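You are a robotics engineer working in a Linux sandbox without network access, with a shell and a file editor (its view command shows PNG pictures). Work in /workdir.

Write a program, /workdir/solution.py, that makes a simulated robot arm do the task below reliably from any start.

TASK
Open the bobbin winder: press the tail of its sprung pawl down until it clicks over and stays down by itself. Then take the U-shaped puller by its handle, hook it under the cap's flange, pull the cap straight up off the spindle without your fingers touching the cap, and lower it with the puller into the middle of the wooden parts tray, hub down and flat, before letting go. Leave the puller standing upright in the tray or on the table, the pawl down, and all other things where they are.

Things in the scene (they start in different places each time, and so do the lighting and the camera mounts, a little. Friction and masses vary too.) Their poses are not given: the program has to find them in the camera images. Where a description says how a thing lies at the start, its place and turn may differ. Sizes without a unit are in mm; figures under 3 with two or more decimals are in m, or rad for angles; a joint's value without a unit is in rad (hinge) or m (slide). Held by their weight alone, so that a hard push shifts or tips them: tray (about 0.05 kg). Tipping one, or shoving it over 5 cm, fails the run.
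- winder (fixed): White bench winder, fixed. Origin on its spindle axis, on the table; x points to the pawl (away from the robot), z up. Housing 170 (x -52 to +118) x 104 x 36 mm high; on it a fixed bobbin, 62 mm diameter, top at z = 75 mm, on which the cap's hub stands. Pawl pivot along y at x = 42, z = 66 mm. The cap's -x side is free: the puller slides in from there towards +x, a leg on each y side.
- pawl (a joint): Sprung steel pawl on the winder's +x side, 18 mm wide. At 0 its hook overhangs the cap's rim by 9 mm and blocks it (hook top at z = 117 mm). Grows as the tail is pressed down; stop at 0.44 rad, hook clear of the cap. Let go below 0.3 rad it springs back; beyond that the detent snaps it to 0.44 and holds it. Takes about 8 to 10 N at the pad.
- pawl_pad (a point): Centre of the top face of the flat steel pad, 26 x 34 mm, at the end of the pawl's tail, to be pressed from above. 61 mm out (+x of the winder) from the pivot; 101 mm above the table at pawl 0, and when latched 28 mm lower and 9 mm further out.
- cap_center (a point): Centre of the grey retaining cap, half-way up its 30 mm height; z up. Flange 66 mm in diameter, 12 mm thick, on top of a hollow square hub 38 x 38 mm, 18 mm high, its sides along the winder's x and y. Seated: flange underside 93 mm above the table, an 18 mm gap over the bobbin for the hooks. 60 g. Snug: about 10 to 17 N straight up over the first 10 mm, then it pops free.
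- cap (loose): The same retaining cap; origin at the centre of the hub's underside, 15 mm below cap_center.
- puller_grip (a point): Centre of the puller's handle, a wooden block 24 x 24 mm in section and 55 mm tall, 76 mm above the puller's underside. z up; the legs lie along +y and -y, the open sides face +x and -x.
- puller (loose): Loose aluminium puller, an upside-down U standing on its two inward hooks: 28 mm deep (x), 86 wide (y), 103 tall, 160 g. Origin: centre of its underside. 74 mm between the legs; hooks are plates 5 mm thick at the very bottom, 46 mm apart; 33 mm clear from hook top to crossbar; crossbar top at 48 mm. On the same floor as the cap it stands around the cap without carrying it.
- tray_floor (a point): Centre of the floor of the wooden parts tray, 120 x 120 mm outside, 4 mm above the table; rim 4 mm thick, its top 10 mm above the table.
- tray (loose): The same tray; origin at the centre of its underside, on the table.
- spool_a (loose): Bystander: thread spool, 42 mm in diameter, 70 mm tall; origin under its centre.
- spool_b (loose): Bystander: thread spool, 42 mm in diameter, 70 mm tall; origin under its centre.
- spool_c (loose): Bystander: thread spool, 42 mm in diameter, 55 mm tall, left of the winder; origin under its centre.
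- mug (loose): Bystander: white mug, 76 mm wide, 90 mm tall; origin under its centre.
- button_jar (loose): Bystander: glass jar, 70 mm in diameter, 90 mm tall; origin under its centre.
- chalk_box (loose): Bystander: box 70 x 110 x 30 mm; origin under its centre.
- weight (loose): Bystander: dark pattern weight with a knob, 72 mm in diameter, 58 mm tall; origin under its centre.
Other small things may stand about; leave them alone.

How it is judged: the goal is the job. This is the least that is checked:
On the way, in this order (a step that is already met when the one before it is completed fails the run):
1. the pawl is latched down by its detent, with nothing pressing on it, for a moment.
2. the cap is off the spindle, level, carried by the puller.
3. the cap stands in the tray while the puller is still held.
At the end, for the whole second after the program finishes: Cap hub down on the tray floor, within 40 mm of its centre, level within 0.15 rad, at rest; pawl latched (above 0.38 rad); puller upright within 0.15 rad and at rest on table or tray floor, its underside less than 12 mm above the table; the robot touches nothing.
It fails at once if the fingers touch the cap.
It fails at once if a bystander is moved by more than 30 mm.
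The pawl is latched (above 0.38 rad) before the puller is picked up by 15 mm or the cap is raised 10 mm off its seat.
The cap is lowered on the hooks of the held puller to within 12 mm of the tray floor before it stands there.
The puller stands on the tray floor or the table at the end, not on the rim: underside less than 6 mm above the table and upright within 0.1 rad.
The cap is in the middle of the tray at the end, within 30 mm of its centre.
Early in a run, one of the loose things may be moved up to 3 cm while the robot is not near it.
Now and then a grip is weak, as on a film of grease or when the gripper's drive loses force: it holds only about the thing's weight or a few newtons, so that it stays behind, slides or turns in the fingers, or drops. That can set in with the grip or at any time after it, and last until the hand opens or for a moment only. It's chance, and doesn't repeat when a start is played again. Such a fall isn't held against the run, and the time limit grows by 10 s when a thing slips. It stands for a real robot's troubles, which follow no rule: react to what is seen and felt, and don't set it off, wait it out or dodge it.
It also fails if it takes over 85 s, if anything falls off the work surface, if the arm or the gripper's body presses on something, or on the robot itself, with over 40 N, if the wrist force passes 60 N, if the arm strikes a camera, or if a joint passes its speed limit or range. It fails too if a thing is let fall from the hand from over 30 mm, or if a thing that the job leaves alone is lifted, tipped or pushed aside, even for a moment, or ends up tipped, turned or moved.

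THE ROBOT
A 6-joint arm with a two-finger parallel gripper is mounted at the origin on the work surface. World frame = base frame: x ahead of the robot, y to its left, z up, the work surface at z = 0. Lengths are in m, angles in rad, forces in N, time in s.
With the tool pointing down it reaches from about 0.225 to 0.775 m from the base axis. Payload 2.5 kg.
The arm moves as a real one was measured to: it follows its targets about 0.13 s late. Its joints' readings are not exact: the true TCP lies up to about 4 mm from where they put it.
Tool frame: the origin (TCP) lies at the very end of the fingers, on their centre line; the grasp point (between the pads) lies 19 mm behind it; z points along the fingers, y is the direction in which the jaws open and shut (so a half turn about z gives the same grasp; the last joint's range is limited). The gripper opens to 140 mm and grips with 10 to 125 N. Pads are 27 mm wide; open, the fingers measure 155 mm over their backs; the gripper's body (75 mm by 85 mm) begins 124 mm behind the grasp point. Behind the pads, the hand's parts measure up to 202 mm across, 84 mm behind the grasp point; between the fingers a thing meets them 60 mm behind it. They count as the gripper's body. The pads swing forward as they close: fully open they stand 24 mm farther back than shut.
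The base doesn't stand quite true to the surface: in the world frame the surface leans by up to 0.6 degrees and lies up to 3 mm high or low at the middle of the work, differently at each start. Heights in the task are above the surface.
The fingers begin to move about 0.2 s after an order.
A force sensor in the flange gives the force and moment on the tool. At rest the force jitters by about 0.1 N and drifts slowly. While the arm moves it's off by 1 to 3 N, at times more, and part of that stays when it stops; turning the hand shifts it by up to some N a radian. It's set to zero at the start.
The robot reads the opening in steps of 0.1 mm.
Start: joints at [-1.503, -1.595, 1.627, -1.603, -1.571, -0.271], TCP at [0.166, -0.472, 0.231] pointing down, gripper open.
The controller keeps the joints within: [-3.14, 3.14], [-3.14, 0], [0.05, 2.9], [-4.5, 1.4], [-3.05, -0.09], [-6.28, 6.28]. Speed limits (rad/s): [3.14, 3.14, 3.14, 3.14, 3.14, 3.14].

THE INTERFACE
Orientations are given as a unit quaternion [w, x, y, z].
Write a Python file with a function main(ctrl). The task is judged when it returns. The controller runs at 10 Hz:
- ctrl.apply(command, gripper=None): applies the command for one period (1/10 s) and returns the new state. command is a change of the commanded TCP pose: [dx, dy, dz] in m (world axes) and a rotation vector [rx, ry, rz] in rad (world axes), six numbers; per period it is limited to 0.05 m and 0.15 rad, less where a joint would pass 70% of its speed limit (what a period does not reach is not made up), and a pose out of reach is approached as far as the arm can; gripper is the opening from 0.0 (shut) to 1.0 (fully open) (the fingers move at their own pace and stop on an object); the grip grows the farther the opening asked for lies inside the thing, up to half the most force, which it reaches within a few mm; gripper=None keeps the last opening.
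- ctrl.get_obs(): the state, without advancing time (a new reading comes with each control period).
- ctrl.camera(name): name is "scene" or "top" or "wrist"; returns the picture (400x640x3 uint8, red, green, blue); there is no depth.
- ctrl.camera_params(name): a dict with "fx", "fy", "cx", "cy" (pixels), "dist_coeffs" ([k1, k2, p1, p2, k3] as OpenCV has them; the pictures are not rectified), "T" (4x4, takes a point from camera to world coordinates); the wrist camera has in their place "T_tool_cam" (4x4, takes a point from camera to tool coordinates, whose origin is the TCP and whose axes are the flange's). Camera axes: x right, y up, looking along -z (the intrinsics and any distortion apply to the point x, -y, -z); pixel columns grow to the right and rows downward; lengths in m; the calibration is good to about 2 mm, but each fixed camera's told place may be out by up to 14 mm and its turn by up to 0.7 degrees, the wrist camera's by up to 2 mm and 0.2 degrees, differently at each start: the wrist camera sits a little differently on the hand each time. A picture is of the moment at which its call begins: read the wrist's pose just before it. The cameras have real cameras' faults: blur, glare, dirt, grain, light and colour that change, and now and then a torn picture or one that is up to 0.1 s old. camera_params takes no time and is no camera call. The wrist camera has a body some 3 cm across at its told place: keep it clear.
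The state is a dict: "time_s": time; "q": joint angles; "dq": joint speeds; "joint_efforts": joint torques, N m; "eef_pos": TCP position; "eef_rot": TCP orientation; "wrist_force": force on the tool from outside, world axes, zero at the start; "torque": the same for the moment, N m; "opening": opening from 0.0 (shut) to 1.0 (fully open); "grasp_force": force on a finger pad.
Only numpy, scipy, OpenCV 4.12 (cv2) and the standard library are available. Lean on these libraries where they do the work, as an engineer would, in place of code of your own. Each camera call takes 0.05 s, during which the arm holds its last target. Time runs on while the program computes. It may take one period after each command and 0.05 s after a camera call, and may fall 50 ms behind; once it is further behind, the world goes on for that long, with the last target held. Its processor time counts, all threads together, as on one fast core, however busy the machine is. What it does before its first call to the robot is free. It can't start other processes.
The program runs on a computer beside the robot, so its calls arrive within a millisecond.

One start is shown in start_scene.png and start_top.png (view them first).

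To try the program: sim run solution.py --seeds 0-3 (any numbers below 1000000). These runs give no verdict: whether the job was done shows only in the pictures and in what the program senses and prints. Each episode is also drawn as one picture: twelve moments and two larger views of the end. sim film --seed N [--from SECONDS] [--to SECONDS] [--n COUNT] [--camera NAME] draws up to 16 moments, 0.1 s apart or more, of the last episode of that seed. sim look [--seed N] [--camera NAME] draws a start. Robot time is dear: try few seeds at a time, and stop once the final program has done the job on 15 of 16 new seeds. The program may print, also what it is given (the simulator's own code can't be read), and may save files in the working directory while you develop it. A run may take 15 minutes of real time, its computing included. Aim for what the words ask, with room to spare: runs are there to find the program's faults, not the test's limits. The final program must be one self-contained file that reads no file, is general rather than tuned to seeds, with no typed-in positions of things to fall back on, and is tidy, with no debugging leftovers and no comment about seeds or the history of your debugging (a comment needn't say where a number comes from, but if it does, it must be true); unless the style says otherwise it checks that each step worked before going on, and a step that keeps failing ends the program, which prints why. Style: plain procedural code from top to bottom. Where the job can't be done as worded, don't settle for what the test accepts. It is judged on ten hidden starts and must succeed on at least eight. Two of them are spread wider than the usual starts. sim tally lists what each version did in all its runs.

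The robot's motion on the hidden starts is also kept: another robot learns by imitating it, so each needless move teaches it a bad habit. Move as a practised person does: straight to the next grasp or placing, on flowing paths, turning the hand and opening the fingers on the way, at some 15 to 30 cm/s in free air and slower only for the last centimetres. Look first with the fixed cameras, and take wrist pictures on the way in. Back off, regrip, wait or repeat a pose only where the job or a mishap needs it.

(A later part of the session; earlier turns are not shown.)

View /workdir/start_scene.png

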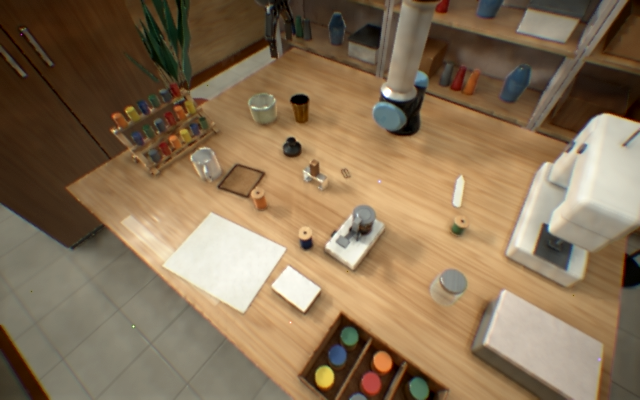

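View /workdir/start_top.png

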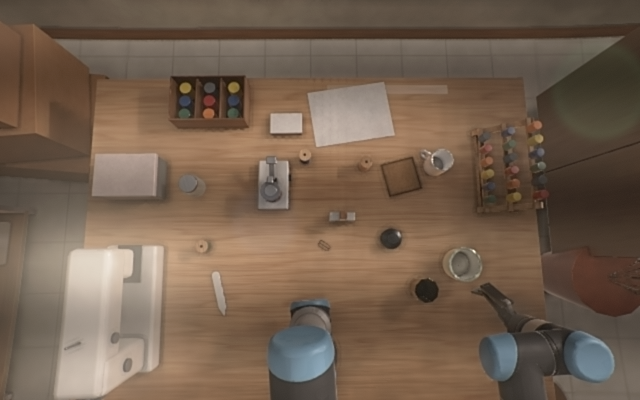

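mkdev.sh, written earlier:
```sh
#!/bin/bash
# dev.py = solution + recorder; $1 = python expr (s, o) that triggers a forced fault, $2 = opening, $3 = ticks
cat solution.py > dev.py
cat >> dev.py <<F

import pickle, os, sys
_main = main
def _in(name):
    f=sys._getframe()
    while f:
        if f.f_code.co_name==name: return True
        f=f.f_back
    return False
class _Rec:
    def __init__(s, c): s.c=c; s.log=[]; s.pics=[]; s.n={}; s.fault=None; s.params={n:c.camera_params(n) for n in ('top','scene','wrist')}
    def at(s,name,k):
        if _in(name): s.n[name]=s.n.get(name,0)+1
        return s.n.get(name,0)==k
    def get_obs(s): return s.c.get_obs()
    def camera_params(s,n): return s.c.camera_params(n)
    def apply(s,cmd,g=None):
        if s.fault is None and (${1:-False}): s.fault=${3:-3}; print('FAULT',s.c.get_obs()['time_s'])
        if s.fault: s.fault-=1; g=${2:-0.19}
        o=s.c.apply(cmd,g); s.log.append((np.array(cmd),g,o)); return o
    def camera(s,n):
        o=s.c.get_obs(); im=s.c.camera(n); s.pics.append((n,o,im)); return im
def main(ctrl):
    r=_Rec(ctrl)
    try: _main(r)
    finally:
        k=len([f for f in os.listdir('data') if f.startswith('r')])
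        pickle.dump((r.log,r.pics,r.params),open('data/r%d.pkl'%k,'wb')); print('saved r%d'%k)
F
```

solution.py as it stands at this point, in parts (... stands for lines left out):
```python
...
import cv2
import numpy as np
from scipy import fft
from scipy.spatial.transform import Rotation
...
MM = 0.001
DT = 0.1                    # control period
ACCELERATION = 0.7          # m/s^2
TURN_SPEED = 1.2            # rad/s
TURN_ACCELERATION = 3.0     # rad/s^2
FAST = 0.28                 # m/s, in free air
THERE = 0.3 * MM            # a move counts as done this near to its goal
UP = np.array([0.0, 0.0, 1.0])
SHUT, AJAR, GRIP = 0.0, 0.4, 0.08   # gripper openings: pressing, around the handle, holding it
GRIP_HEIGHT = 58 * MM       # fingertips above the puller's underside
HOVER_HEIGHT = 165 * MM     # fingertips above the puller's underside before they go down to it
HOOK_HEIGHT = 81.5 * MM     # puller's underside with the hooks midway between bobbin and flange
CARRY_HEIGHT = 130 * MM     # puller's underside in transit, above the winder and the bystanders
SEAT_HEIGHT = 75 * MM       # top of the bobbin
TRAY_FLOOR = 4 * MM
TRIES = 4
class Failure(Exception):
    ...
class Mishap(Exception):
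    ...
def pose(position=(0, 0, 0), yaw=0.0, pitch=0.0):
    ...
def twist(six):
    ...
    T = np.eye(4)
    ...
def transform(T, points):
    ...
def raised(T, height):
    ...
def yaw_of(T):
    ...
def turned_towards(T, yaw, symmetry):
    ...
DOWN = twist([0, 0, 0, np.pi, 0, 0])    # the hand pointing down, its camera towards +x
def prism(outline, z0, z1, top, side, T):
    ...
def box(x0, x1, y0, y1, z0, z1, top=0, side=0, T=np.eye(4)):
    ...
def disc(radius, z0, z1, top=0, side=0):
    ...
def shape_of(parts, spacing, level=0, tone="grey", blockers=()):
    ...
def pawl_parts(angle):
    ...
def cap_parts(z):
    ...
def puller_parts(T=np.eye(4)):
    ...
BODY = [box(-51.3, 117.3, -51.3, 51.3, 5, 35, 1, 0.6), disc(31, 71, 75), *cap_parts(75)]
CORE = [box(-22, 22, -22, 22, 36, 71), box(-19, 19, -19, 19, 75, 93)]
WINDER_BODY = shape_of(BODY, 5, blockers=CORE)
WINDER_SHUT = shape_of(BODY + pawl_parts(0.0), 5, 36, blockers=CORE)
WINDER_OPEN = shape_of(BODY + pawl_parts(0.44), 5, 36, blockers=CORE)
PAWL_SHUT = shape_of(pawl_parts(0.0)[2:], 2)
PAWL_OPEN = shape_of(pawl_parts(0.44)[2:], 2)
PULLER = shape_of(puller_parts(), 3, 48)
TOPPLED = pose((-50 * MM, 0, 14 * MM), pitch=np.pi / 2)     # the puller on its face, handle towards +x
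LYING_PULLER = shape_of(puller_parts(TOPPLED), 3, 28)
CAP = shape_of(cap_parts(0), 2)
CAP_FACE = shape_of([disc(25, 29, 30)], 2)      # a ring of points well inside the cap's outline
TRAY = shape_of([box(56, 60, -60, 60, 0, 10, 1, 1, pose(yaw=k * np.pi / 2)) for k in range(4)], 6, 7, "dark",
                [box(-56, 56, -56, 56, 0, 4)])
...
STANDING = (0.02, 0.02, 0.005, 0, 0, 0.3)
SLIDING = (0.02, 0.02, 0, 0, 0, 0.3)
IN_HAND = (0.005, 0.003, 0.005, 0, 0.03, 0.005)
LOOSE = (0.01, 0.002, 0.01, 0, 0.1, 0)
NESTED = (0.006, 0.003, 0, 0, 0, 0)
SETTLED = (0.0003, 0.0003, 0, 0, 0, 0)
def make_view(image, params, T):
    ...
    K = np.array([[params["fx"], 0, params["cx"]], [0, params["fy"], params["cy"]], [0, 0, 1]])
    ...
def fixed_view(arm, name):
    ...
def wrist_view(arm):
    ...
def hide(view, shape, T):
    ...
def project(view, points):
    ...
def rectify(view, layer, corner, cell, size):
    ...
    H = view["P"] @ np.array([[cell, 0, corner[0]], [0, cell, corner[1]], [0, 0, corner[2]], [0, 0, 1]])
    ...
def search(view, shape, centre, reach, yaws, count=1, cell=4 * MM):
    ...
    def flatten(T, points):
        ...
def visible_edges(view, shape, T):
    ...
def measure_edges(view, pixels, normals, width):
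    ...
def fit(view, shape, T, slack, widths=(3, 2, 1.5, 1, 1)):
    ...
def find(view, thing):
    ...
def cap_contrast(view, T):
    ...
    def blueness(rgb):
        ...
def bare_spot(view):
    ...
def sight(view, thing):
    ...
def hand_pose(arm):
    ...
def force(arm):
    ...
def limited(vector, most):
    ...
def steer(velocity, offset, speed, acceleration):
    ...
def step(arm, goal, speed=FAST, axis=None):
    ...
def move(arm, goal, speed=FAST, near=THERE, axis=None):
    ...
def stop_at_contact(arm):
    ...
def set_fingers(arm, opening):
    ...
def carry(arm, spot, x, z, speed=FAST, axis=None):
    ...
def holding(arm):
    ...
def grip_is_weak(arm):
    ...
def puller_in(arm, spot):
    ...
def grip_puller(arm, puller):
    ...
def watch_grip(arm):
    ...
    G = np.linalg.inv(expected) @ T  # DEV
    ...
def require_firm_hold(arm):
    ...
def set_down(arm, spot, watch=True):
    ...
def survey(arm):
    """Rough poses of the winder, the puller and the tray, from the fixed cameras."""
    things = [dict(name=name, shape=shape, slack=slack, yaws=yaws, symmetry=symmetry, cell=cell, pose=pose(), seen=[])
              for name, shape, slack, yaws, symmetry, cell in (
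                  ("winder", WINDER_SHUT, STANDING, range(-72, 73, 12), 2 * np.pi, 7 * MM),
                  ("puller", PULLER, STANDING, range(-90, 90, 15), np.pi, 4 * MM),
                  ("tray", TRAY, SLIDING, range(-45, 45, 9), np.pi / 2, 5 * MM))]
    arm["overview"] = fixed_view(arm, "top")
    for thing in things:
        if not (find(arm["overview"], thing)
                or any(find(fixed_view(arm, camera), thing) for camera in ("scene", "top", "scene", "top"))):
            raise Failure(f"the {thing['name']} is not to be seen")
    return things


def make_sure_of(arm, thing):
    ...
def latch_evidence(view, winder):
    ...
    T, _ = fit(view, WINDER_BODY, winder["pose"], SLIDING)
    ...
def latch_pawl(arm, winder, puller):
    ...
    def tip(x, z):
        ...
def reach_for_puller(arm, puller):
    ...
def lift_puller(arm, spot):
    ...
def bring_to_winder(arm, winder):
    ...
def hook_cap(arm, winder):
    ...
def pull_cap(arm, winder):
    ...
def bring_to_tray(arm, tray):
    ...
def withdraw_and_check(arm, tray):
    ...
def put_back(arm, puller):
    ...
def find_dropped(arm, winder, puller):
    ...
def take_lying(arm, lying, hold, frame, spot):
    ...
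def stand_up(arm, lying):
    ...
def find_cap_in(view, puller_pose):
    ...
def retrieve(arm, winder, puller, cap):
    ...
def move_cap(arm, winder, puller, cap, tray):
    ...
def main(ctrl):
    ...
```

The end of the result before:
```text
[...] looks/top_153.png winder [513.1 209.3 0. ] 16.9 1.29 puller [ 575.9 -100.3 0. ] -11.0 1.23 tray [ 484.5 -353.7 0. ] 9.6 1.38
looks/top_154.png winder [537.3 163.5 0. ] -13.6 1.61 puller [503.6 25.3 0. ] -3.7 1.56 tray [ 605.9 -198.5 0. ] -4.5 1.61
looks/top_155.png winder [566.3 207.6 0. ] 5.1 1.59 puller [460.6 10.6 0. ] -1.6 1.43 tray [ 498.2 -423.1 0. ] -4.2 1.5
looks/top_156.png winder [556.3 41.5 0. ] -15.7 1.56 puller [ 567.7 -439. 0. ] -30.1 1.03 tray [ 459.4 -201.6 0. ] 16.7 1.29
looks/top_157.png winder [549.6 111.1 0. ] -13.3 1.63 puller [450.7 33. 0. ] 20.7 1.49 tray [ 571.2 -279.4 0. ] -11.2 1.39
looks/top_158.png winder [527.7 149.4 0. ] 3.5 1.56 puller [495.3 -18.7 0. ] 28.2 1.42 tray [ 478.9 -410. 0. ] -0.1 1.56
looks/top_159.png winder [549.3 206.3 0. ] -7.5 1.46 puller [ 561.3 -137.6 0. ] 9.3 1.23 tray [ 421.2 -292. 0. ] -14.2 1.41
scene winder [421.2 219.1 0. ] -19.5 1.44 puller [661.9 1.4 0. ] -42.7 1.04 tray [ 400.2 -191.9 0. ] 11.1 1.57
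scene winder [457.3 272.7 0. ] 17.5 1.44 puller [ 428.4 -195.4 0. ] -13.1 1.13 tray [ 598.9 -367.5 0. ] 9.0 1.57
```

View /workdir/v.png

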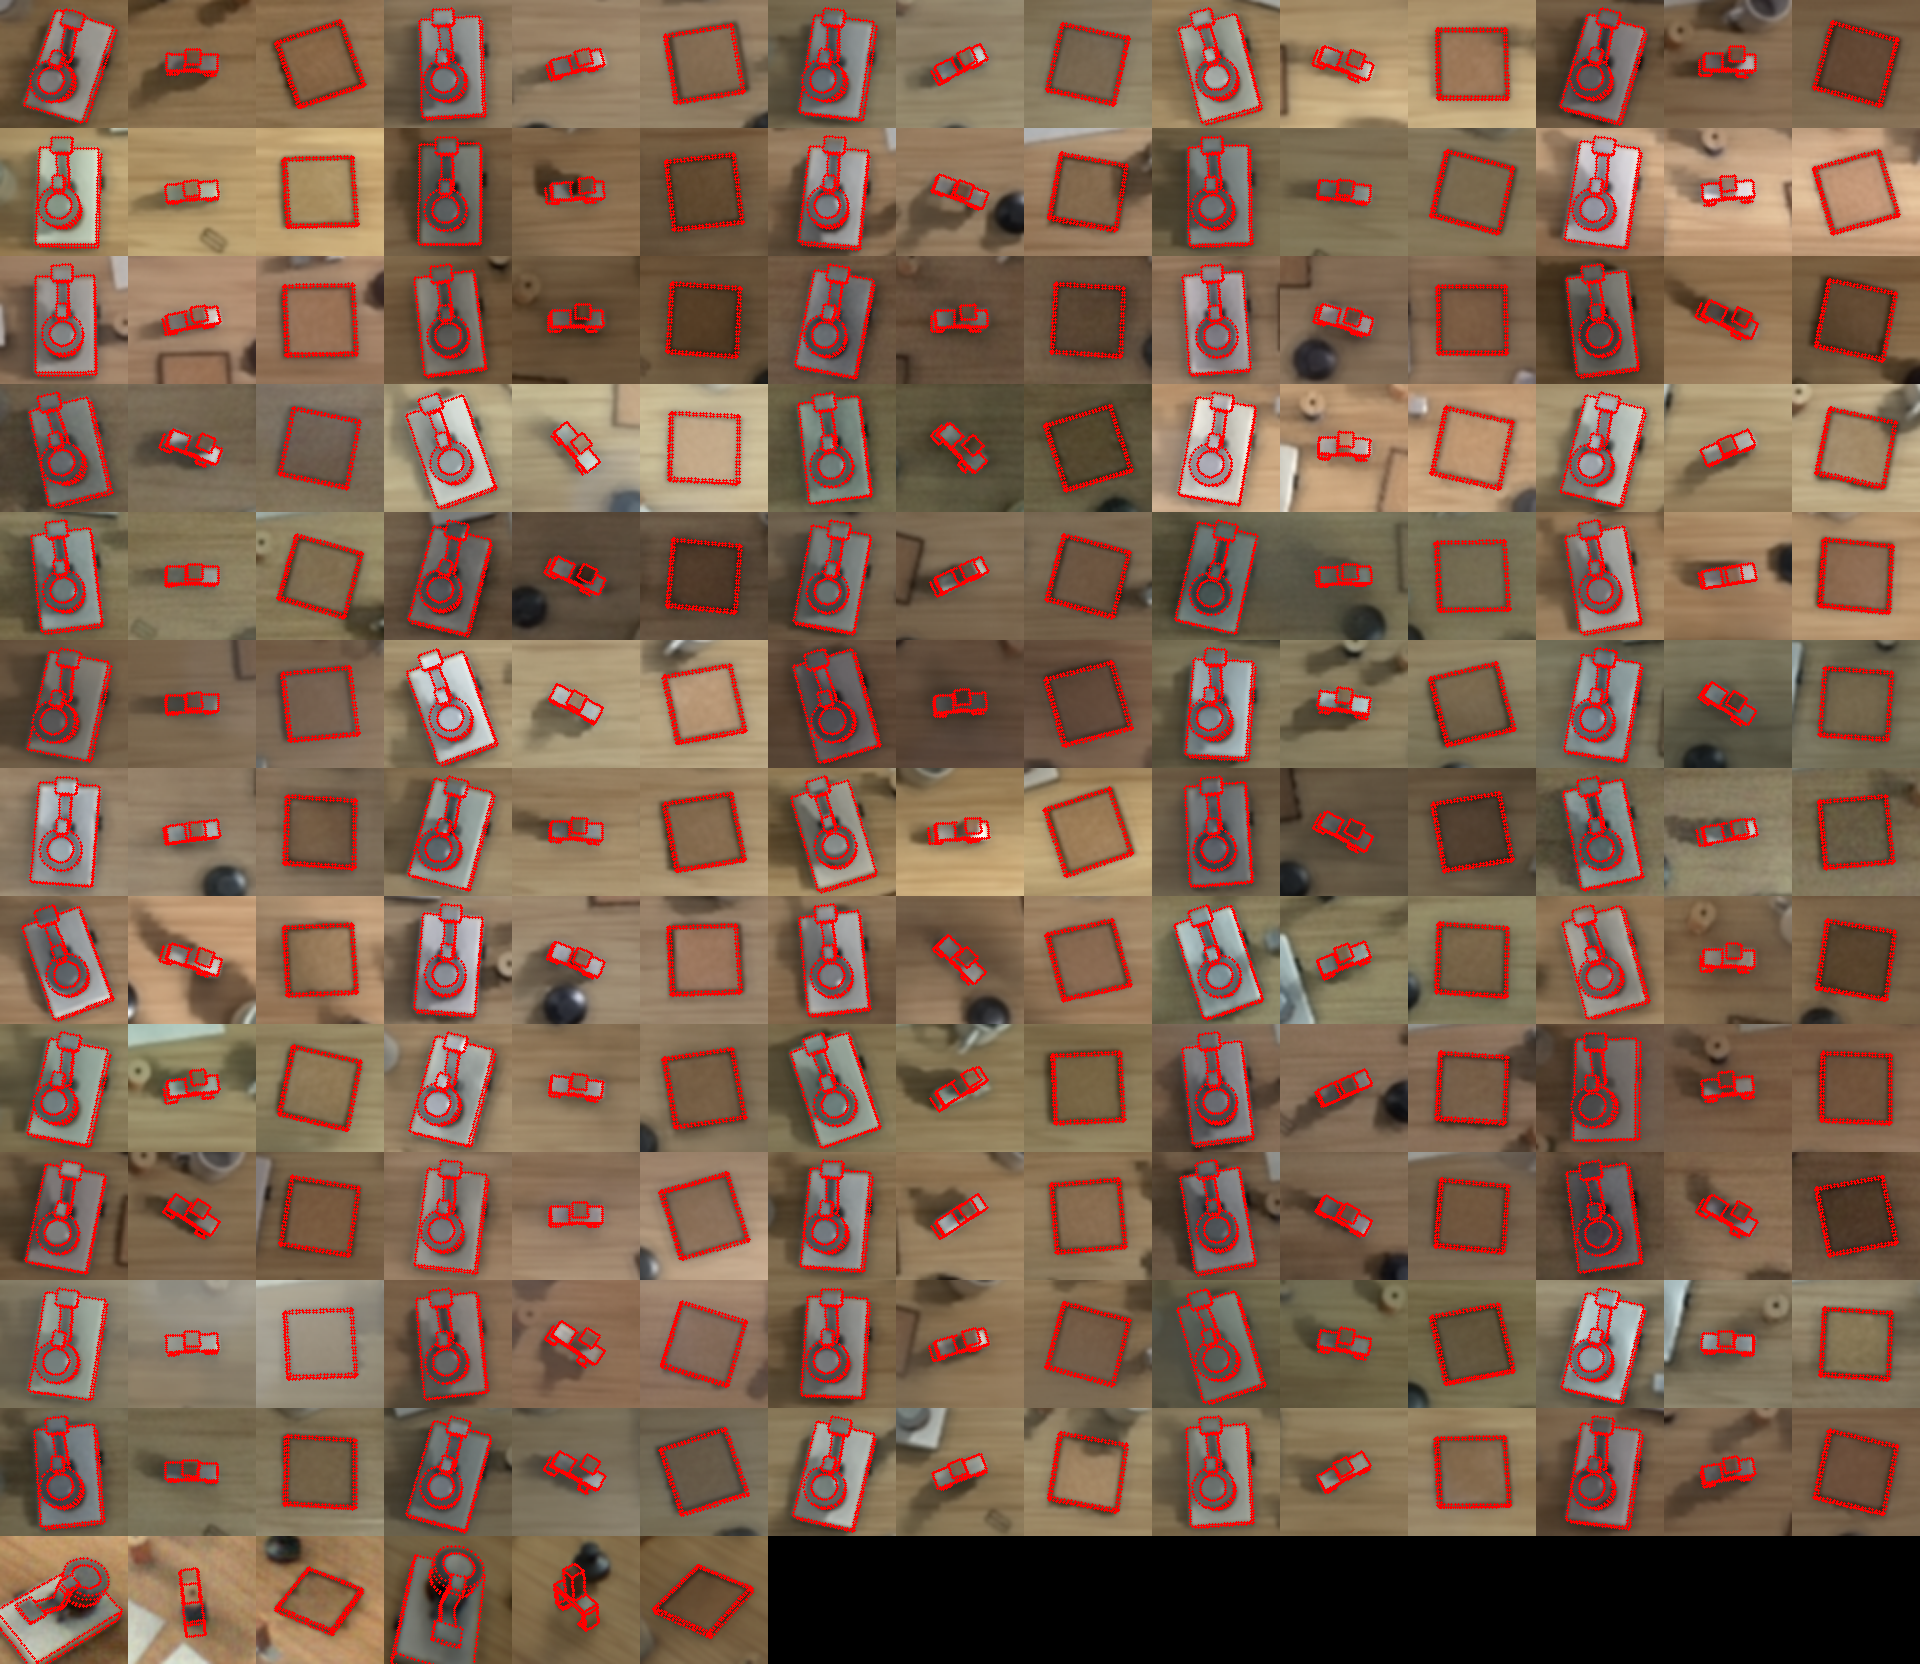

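```bash
cd /workdir; sed -i 's/score > 1.0/score > 0.9/; s/for camera in ("scene", "top", "scene", "top")/for camera in ("top", "top", "scene")/' solution.py
F='hand \|pull \|find \|pawl 0\|cap 0'
./mkdev.sh "s.at('bring_to_winder',5)"; sim run dev.py --seeds 9 > o1.txt;  grep -v "$F" o1.txt
./mkdev.sh "s.at('bring_to_tray',8)"; sim run dev.py --seeds 13-14 > o2.txt;  grep -v "$F" o2.txt
./mkdev.sh "s.at('hook_cap',8)" 0.1705 16; sim run dev.py --seeds 15 > o3.txt;  grep -v "sight" o3.txt
```

```text
seed 9: ran (22.73 s, 0.18 s of it while the program computed)
  peaks (forces smoothed over 0.04 s; joint_speed as a share of its limit): {'wrist_N': 29.77, 'joint_speed': 0.4}
  printed:
       sight winder [576.3  88.8   0.6] 11.5 0.93 0.22
       sight winder [576.6  86.    1.6] 12.3 0.93 0.22
       sight winder [5.771e+02 8.800e+01 5.000e-01] 10.9 0.91 0.3
       sight puller [ 5.778e+02 -6.870e+01 -1.000e-01] 42.0 0.42 0.31
       sight puller [575.  -68.6  -0.9] 38.7 0.61 0.3
       sight puller [577.2 -68.1  -1. ] 43.9 0.75 0.36
       sight puller [576.5 -68.1  -2.6] 43.8 0.81 0.42
       sight puller [576.5 -68.   -4. ] 42.9 0.84 0.48
       sight puller [576.8 -67.9  -4.4] 43.7 0.84 0.46
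       sight puller [576.7 -68.5  -5. ] 43.7 0.84 0.46
    FAULT 8.9083
    At 9.5 s the puller left the fingers.
       dropped [(True, array([560.,  84.,  76.]), 13, 0.16), (True, array([572.,  87.,  76.]), 15, 0.15), (True, array([573.,  87.,  76.]), 14, 0.15), (True, array([583.,  89.,  76.]), 14, 0.14), (True, array([500.,  92.,  -4.]), 13, 0.61), (True, array([464., 117.,  -3.]), 106, 0.17), (True, array([595., -12.,  -4.]), 104, 0.06), (True, array([470., 141.,  -4.]), 63, 0.09), (False, array([625., -52.,  -4.]), -162, 0.09), (False, array([635., 157.,  -4.]), 101, 0.12), (False, array([560., 142.,  -3.]), 102, 0.14), (False, array([579.,  33.,  -3.]), -78, 0.17)]
       sight winder [5.77e+02 8.82e+01 4.00e-01] 11.5 0.95 0.59
       sight winder [577.   88.3   1.2] 11.4 0.95 0.58
       sight winder [577.1  88.2   1.1] 11.5 0.95 0.58
       sight tray [ 4.232e+02 -2.658e+02 -2.000e-01] -1.2 0.85 0.49
       sight tray [ 4.231e+02 -2.656e+02 -2.000e-01] -0.1 0.82 0.47
       sight tray [ 4.230e+02 -2.657e+02 -2.000e-01] 0.0 0.8 0.44
       sight tray [ 4.233e+02 -2.667e+02 -2.000e-01] -0.6 0.75 0.35
       sight tray [ 4.237e+02 -2.672e+02 -2.000e-01] -0.5 0.67 0.46
       touch [ 0.3 -0.3  7.8]
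       sight tray [ 4.235e+02 -2.680e+02 -2.000e-01] -0.4 0.68 0.56
       end [-0.9  0.1  8.6] 0.43 0.42 0.043366436893631156
    Done: the pawl is latched, and the cap and the puller stand in the tray.
    saved r16
seed 9 drawn, picture: /workdir/pics/film_20_9.png
1 run
seed 13: ran (26.03 s, 0.28 s of it while the program computed)
  peaks (forces smoothed over 0.04 s; joint_speed as a share of its limit): {'wrist_N': 13.81, 'joint_speed': 0.23}
  printed:
       sight winder [ 5.220e+02  1.366e+02 -2.000e-01] -9.0 0.91 0.42
       sight winder [5.222e+02 1.353e+02 5.000e-01] -9.2 0.92 0.35
       sight winder [521.6 135.5  -0.9] -9.4 0.93 0.36
       sight winder [522.7 133.7  -0. ] -9.3 0.76 0.39
       sight puller [ 521.6 -439.8   -1.7] 6.8 0.65 0.42
       sight puller [ 514.4 -395.    -1.9] 11.4 0.45 0.18
       sight puller [ 524.2 -438.6   -2.4] 5.1 0.79 0.51
       sight puller [ 523.8 -437.5   -3.8] 5.4 0.85 0.6
       sight winder [522.8 133.4   1.2] -9.3 0.96 0.71
       sight winder [522.8 133.4   1.7] -9.3 0.96 0.68
       sight winder [522.8 133.4   2.4] -9.3 0.96 0.65
       sight tray [ 518.  -183.8    0.9] -7.3 0.85 0.53
       sight tray [ 518.2 -182.4    0.9] -6.6 0.85 0.53
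    FAULT 15.8
       sight tray [ 518.6 -184.     0.9] -7.2 0.82 0.56
       sight tray [ 518.4 -182.4    0.9] -6.9 0.87 0.55
       sight tray [ 517.6 -186.3    0.9] -7.3 0.78 0.51
    At 16.6 s the puller left the fingers.
       dropped [(True, array([512., 132.,  76.]), -10, 0.06), (True, array([519., 134.,  76.]), -4, 0.13), (True, array([523., 131.,  77.]), -8, 0.13), (True, array([529., 133.,  76.]), -16, 0.13), (True, array([628., -19.,   1.]), 71, 0.1), (True, array([517., -21.,  -1.]), 171, 0.53), (True, array([ 371., -188.,    1.]), 38, 0.44), (True, array([631., -50.,   1.]), 126, 0.12), (False, array([538., -15.,   1.]), -3, 0.26), (False, array([536.,  15.,   1.]), 17, 0.14), (False, array([532., -40.,  -0.]), -35, 0.15), (False, array([ 495., -236.,    1.]), 83, 0.19)]
       caps [([-48.0, -0.0], 0.04, 0.04), ([-44.0, 0.0], 0.01, 0.02), ([-35.0, 0.0], 0.03, 0.03), ([-32.0, -0.0], 0.01, 0.02), ([-22.0, 0.0], 0.05, 0.03), ([-19.0, -0.0], 0.06, 0.01), ([-14.0, 1.0], 0.14, 0.0), ([-10.0, 0.0], 0.33, 0.02), ([3.0, 2.0], 0.61, 0.53), ([3.0, 1.0], 0.62, 0.53), ([8.0, 1.0], 0.25, 0.52), ([16.0, 0.0], 0.18, -0.01), ([22.0, 1.0], 0.22, -0.01), ([27.0, 1.0], 0.09, 0.01), ([35.0, 1.0], 0.05, 0.0), ([39.0, 0.0], 0.05, 0.0), ([45.0, -1.0], 0.04, -0.0)]
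       sight tray [ 517.3 -184.2    0.9] -6.6 0.87 0.48
       sight tray [ 518.6 -182.9    0.9] -7.0 0.85 0.55
       sight tray [ 518.1 -186.3    0.9] -7.4 0.74 0.52
       touch [ 0.  -0.   1.1]
       sight tray [ 518.3 -182.9    0.9] -7.4 0.68 0.69
       end [-0.5 -1.2  3.5] 0.54 0.53 0.04455828008061818
    Done: the pawl is latched, and the cap and the puller stand in the tray.
    saved r18
seed 14: ran (23.47 s, 0.62 s of it while the program computed)
  peaks (forces smoothed over 0.04 s; joint_speed as a share of its limit): {'wrist_N': 11.61, 'joint_speed': 0.23}
  printed:
       sight winder [440.5  86.8   1.9] 15.0 0.92 0.3
       sight winder [441.7  83.7   2. ] 15.6 0.93 0.29
       sight winder [441.7  83.1   2. ] 16.4 0.94 0.26
       sight winder [442.4  83.6   1.5] 15.3 0.82 0.39
       sight puller [581.6 -68.4  -1.2] -17.9 0.73 0.51
       sight puller [583.2 -64.8  -1.2] -14.5 0.67 0.41
       sight puller [582.8 -63.9  -0.7] -13.2 0.84 0.31
       sight puller [583.6 -64.6   0.7] -11.0 0.84 0.44
       sight winder [441.3  85.    0.7] 14.7 0.94 0.61
       sight winder [441.5  85.2   1.1] 14.6 0.95 0.61
       sight winder [441.7  85.1   0.9] 14.7 0.95 0.62
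       sight tray [ 542.4 -210.1    1.2] 7.7 0.89 0.37
       sight tray [ 542.7 -210.5    1.2] 7.6 0.89 0.39
    FAULT 13.1583
       sight tray [ 544.  -209.2    1.2] 6.0 0.88 0.36
       sight tray [ 544.4 -206.7    1.2] 8.1 0.87 0.52
       sight tray [ 543.6 -206.6    1.2] 8.8 0.74 0.53
    At 13.9 s the puller left the fingers.
       dropped [(True, array([431.,  83.,  76.]), 12, 0.09), (True, array([439.,  84.,  76.]), 15, 0.12), (True, array([441.,  84.,  76.]), 16, 0.14), (True, array([446.,  86.,  76.]), 18, 0.16), (True, array([495., -66.,   1.]), 5, 0.52), (True, array([635., -76.,   1.]), 124, 0.1), (True, array([634., -41.,   1.]), 61, 0.09), (True, array([665., -88.,   1.]), 8, 0.1), (False, array([ 389., -204.,    1.]), -74, 0.09), (False, array([ 563., -254.,    1.]), 101, 0.13), (False, array([520., -60.,   2.]), 3, 0.27), (False, array([507., -33.,   1.]), 23, 0.14)]
       caps [([-48.0, 0.0], 0.03, 0.02), ([-42.0, -0.0], 0.02, -0.0), ([-36.0, -0.0], 0.04, 0.0), ([-29.0, -0.0], 0.07, -0.0), ([-20.0, -0.0], 0.17, 0.02), ([-19.0, -0.0], 0.16, 0.04), ([-7.0, 3.0], 0.6, 0.46), ([-7.0, 3.0], 0.6, 0.46), ([3.0, 0.0], 0.17, -0.06), ([8.0, -1.0], 0.44, -0.05), ([8.0, -1.0], 0.43, -0.05), ([21.0, -0.0], 0.15, -0.05), ([21.0, -0.0], 0.15, -0.05), ([29.0, 0.0], 0.11, -0.05), ([39.0, -1.0], 0.09, -0.06), ([43.0, 0.0], 0.09, -0.06), ([47.0, -0.0], 0.08, -0.06)]
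       sight tray [ 538.8 -208.8    1.2] 8.8 0.86 0.42
       sight tray [ 543.6 -206.6    1.2] 8.4 0.84 0.51
       sight tray [ 538.8 -207.7    1.2] 9.0 0.75 0.34
       touch [ 0.1 -0.   1.1]
       sight tray [ 539.3 -212.4    1.2] 9.2 0.63 0.51
       end [-0.4  5.5  3.2] 0.45 0.48 0.048897274762793035
    Done: the pawl is latched, and the cap and the puller stand in the tray.
    saved r17
seed 13 drawn, picture: /workdir/pics/film_22_13.png
seed 14 drawn, picture: /workdir/pics/film_22_14.png
2 run
seed 15: ran (22.24 s, 0.24 s of it while the program computed)
  peaks (forces smoothed over 0.04 s; joint_speed as a share of its limit): {'wrist_N': 20.32, 'joint_speed': 0.29}
  printed:
       find winder [605.8 171.7   0. ] -17.9 1.61
       find puller [ 606.  -198.4    0. ] -16.2 1.48
       find tray [444.5 -15.1   0. ] 9.7 1.55
       pawl 0.64 0.21
       pawl 0.51 0.21
       hand 8.5417 [ 0.4  1.9 -0.4] [ 0.   0.1 -0.1] 0.54 60.84803581237793
       hand 9.0917 [ 0.4  0.1 -0.4] [-0.  -0.3 -0. ] 0.48 60.853636264801025
       hand 9.3417 [ 0.4  0.  -0.2] [-0.  -0.4 -0. ] 0.51 60.86017727851868
       hand 9.7917 [ 0.1 -0.2  0.2] [-0.  -0.2 -0. ] 0.55 60.8725368976593
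       hand 10.2417 [ 0.3 -0.2  0.4] [-0.  -0.3 -0. ] 0.52 60.89125871658325
       hand 10.6917 [ 0.2 -0.2  0.3] [-0.  -0.3 -0. ] 0.52 60.90335726737976
       hand 11.5417 [-0.1  0.   0.1] [-0.  -0.3 -0. ] 0.52 60.90823531150818
       hand 11.6917 [-0.6  0.1 -0. ] [-0.  -0.2 -0. ] 0.49 60.90881824493408
       hand 11.8417 [-0.4  0.1  0.1] [-0.  -0.3 -0. ] 0.53 60.909937620162964
    FAULT 12.2917
       pull 0.1 0.4
    At 13.0 s the grip went weak.
       touch [0.5 0.  1.3]
       hand 15.0417 [-0.   1.6  0.8] [0.  0.2 0. ] 0.5 60.86050987243652
       pull -1.6 -0.1
       pull 0.7 -0.0
       pull 3.5 0.1
       pull 6.5 1.3
       pull 9.2 6.4
       pull 11.9 6.0
       pull 15.0 4.6
       hand 16.0917 [0.5 0.1 0.9] [0. 0. 0.] 0.47 60.981119871139526
       hand 16.6417 [ 0.4 -0.   0.8] [-0.  0.  0.] 0.44 61.476069688797
       cap 0.44
       hand 16.9917 [ 0.1  0.1 -0.2] [-0.  -0.1  0. ] 0.43 61.52260065078735
       cap 0.44
       hand 17.2417 [-0.1  0.2 -0.4] [-0.  -0.1 -0. ] 0.41 61.52713179588318
       cap 0.46
       hand 17.4917 [-0.1  0.3 -0.7] [-0. -0. -0.] 0.44 61.52745723724365
       cap 0.46
       hand 17.8417 [-0.2  0.4 -0.8] [-0.  0.  0.] 0.4 61.52428150177002
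       hand 18.0917 [-0.1  0.2 -0.8] [-0.  -0.1 -0. ] 0.43 61.52352690696716
       hand 18.3417 [-0.1  0.1 -0.1] [-0. -0.  0.] 0.4 61.523834466934204
       touch [ 0.3 -0.2  0.1]
       end [ 0.  -0.6  2.4] 0.54 0.47 0.043932135871315746
    Done: the pawl is latched, and the cap and the puller stand in the tray.
    saved r19
seed 15 drawn, picture: /workdir/pics/film_23_15.png
1 run
```

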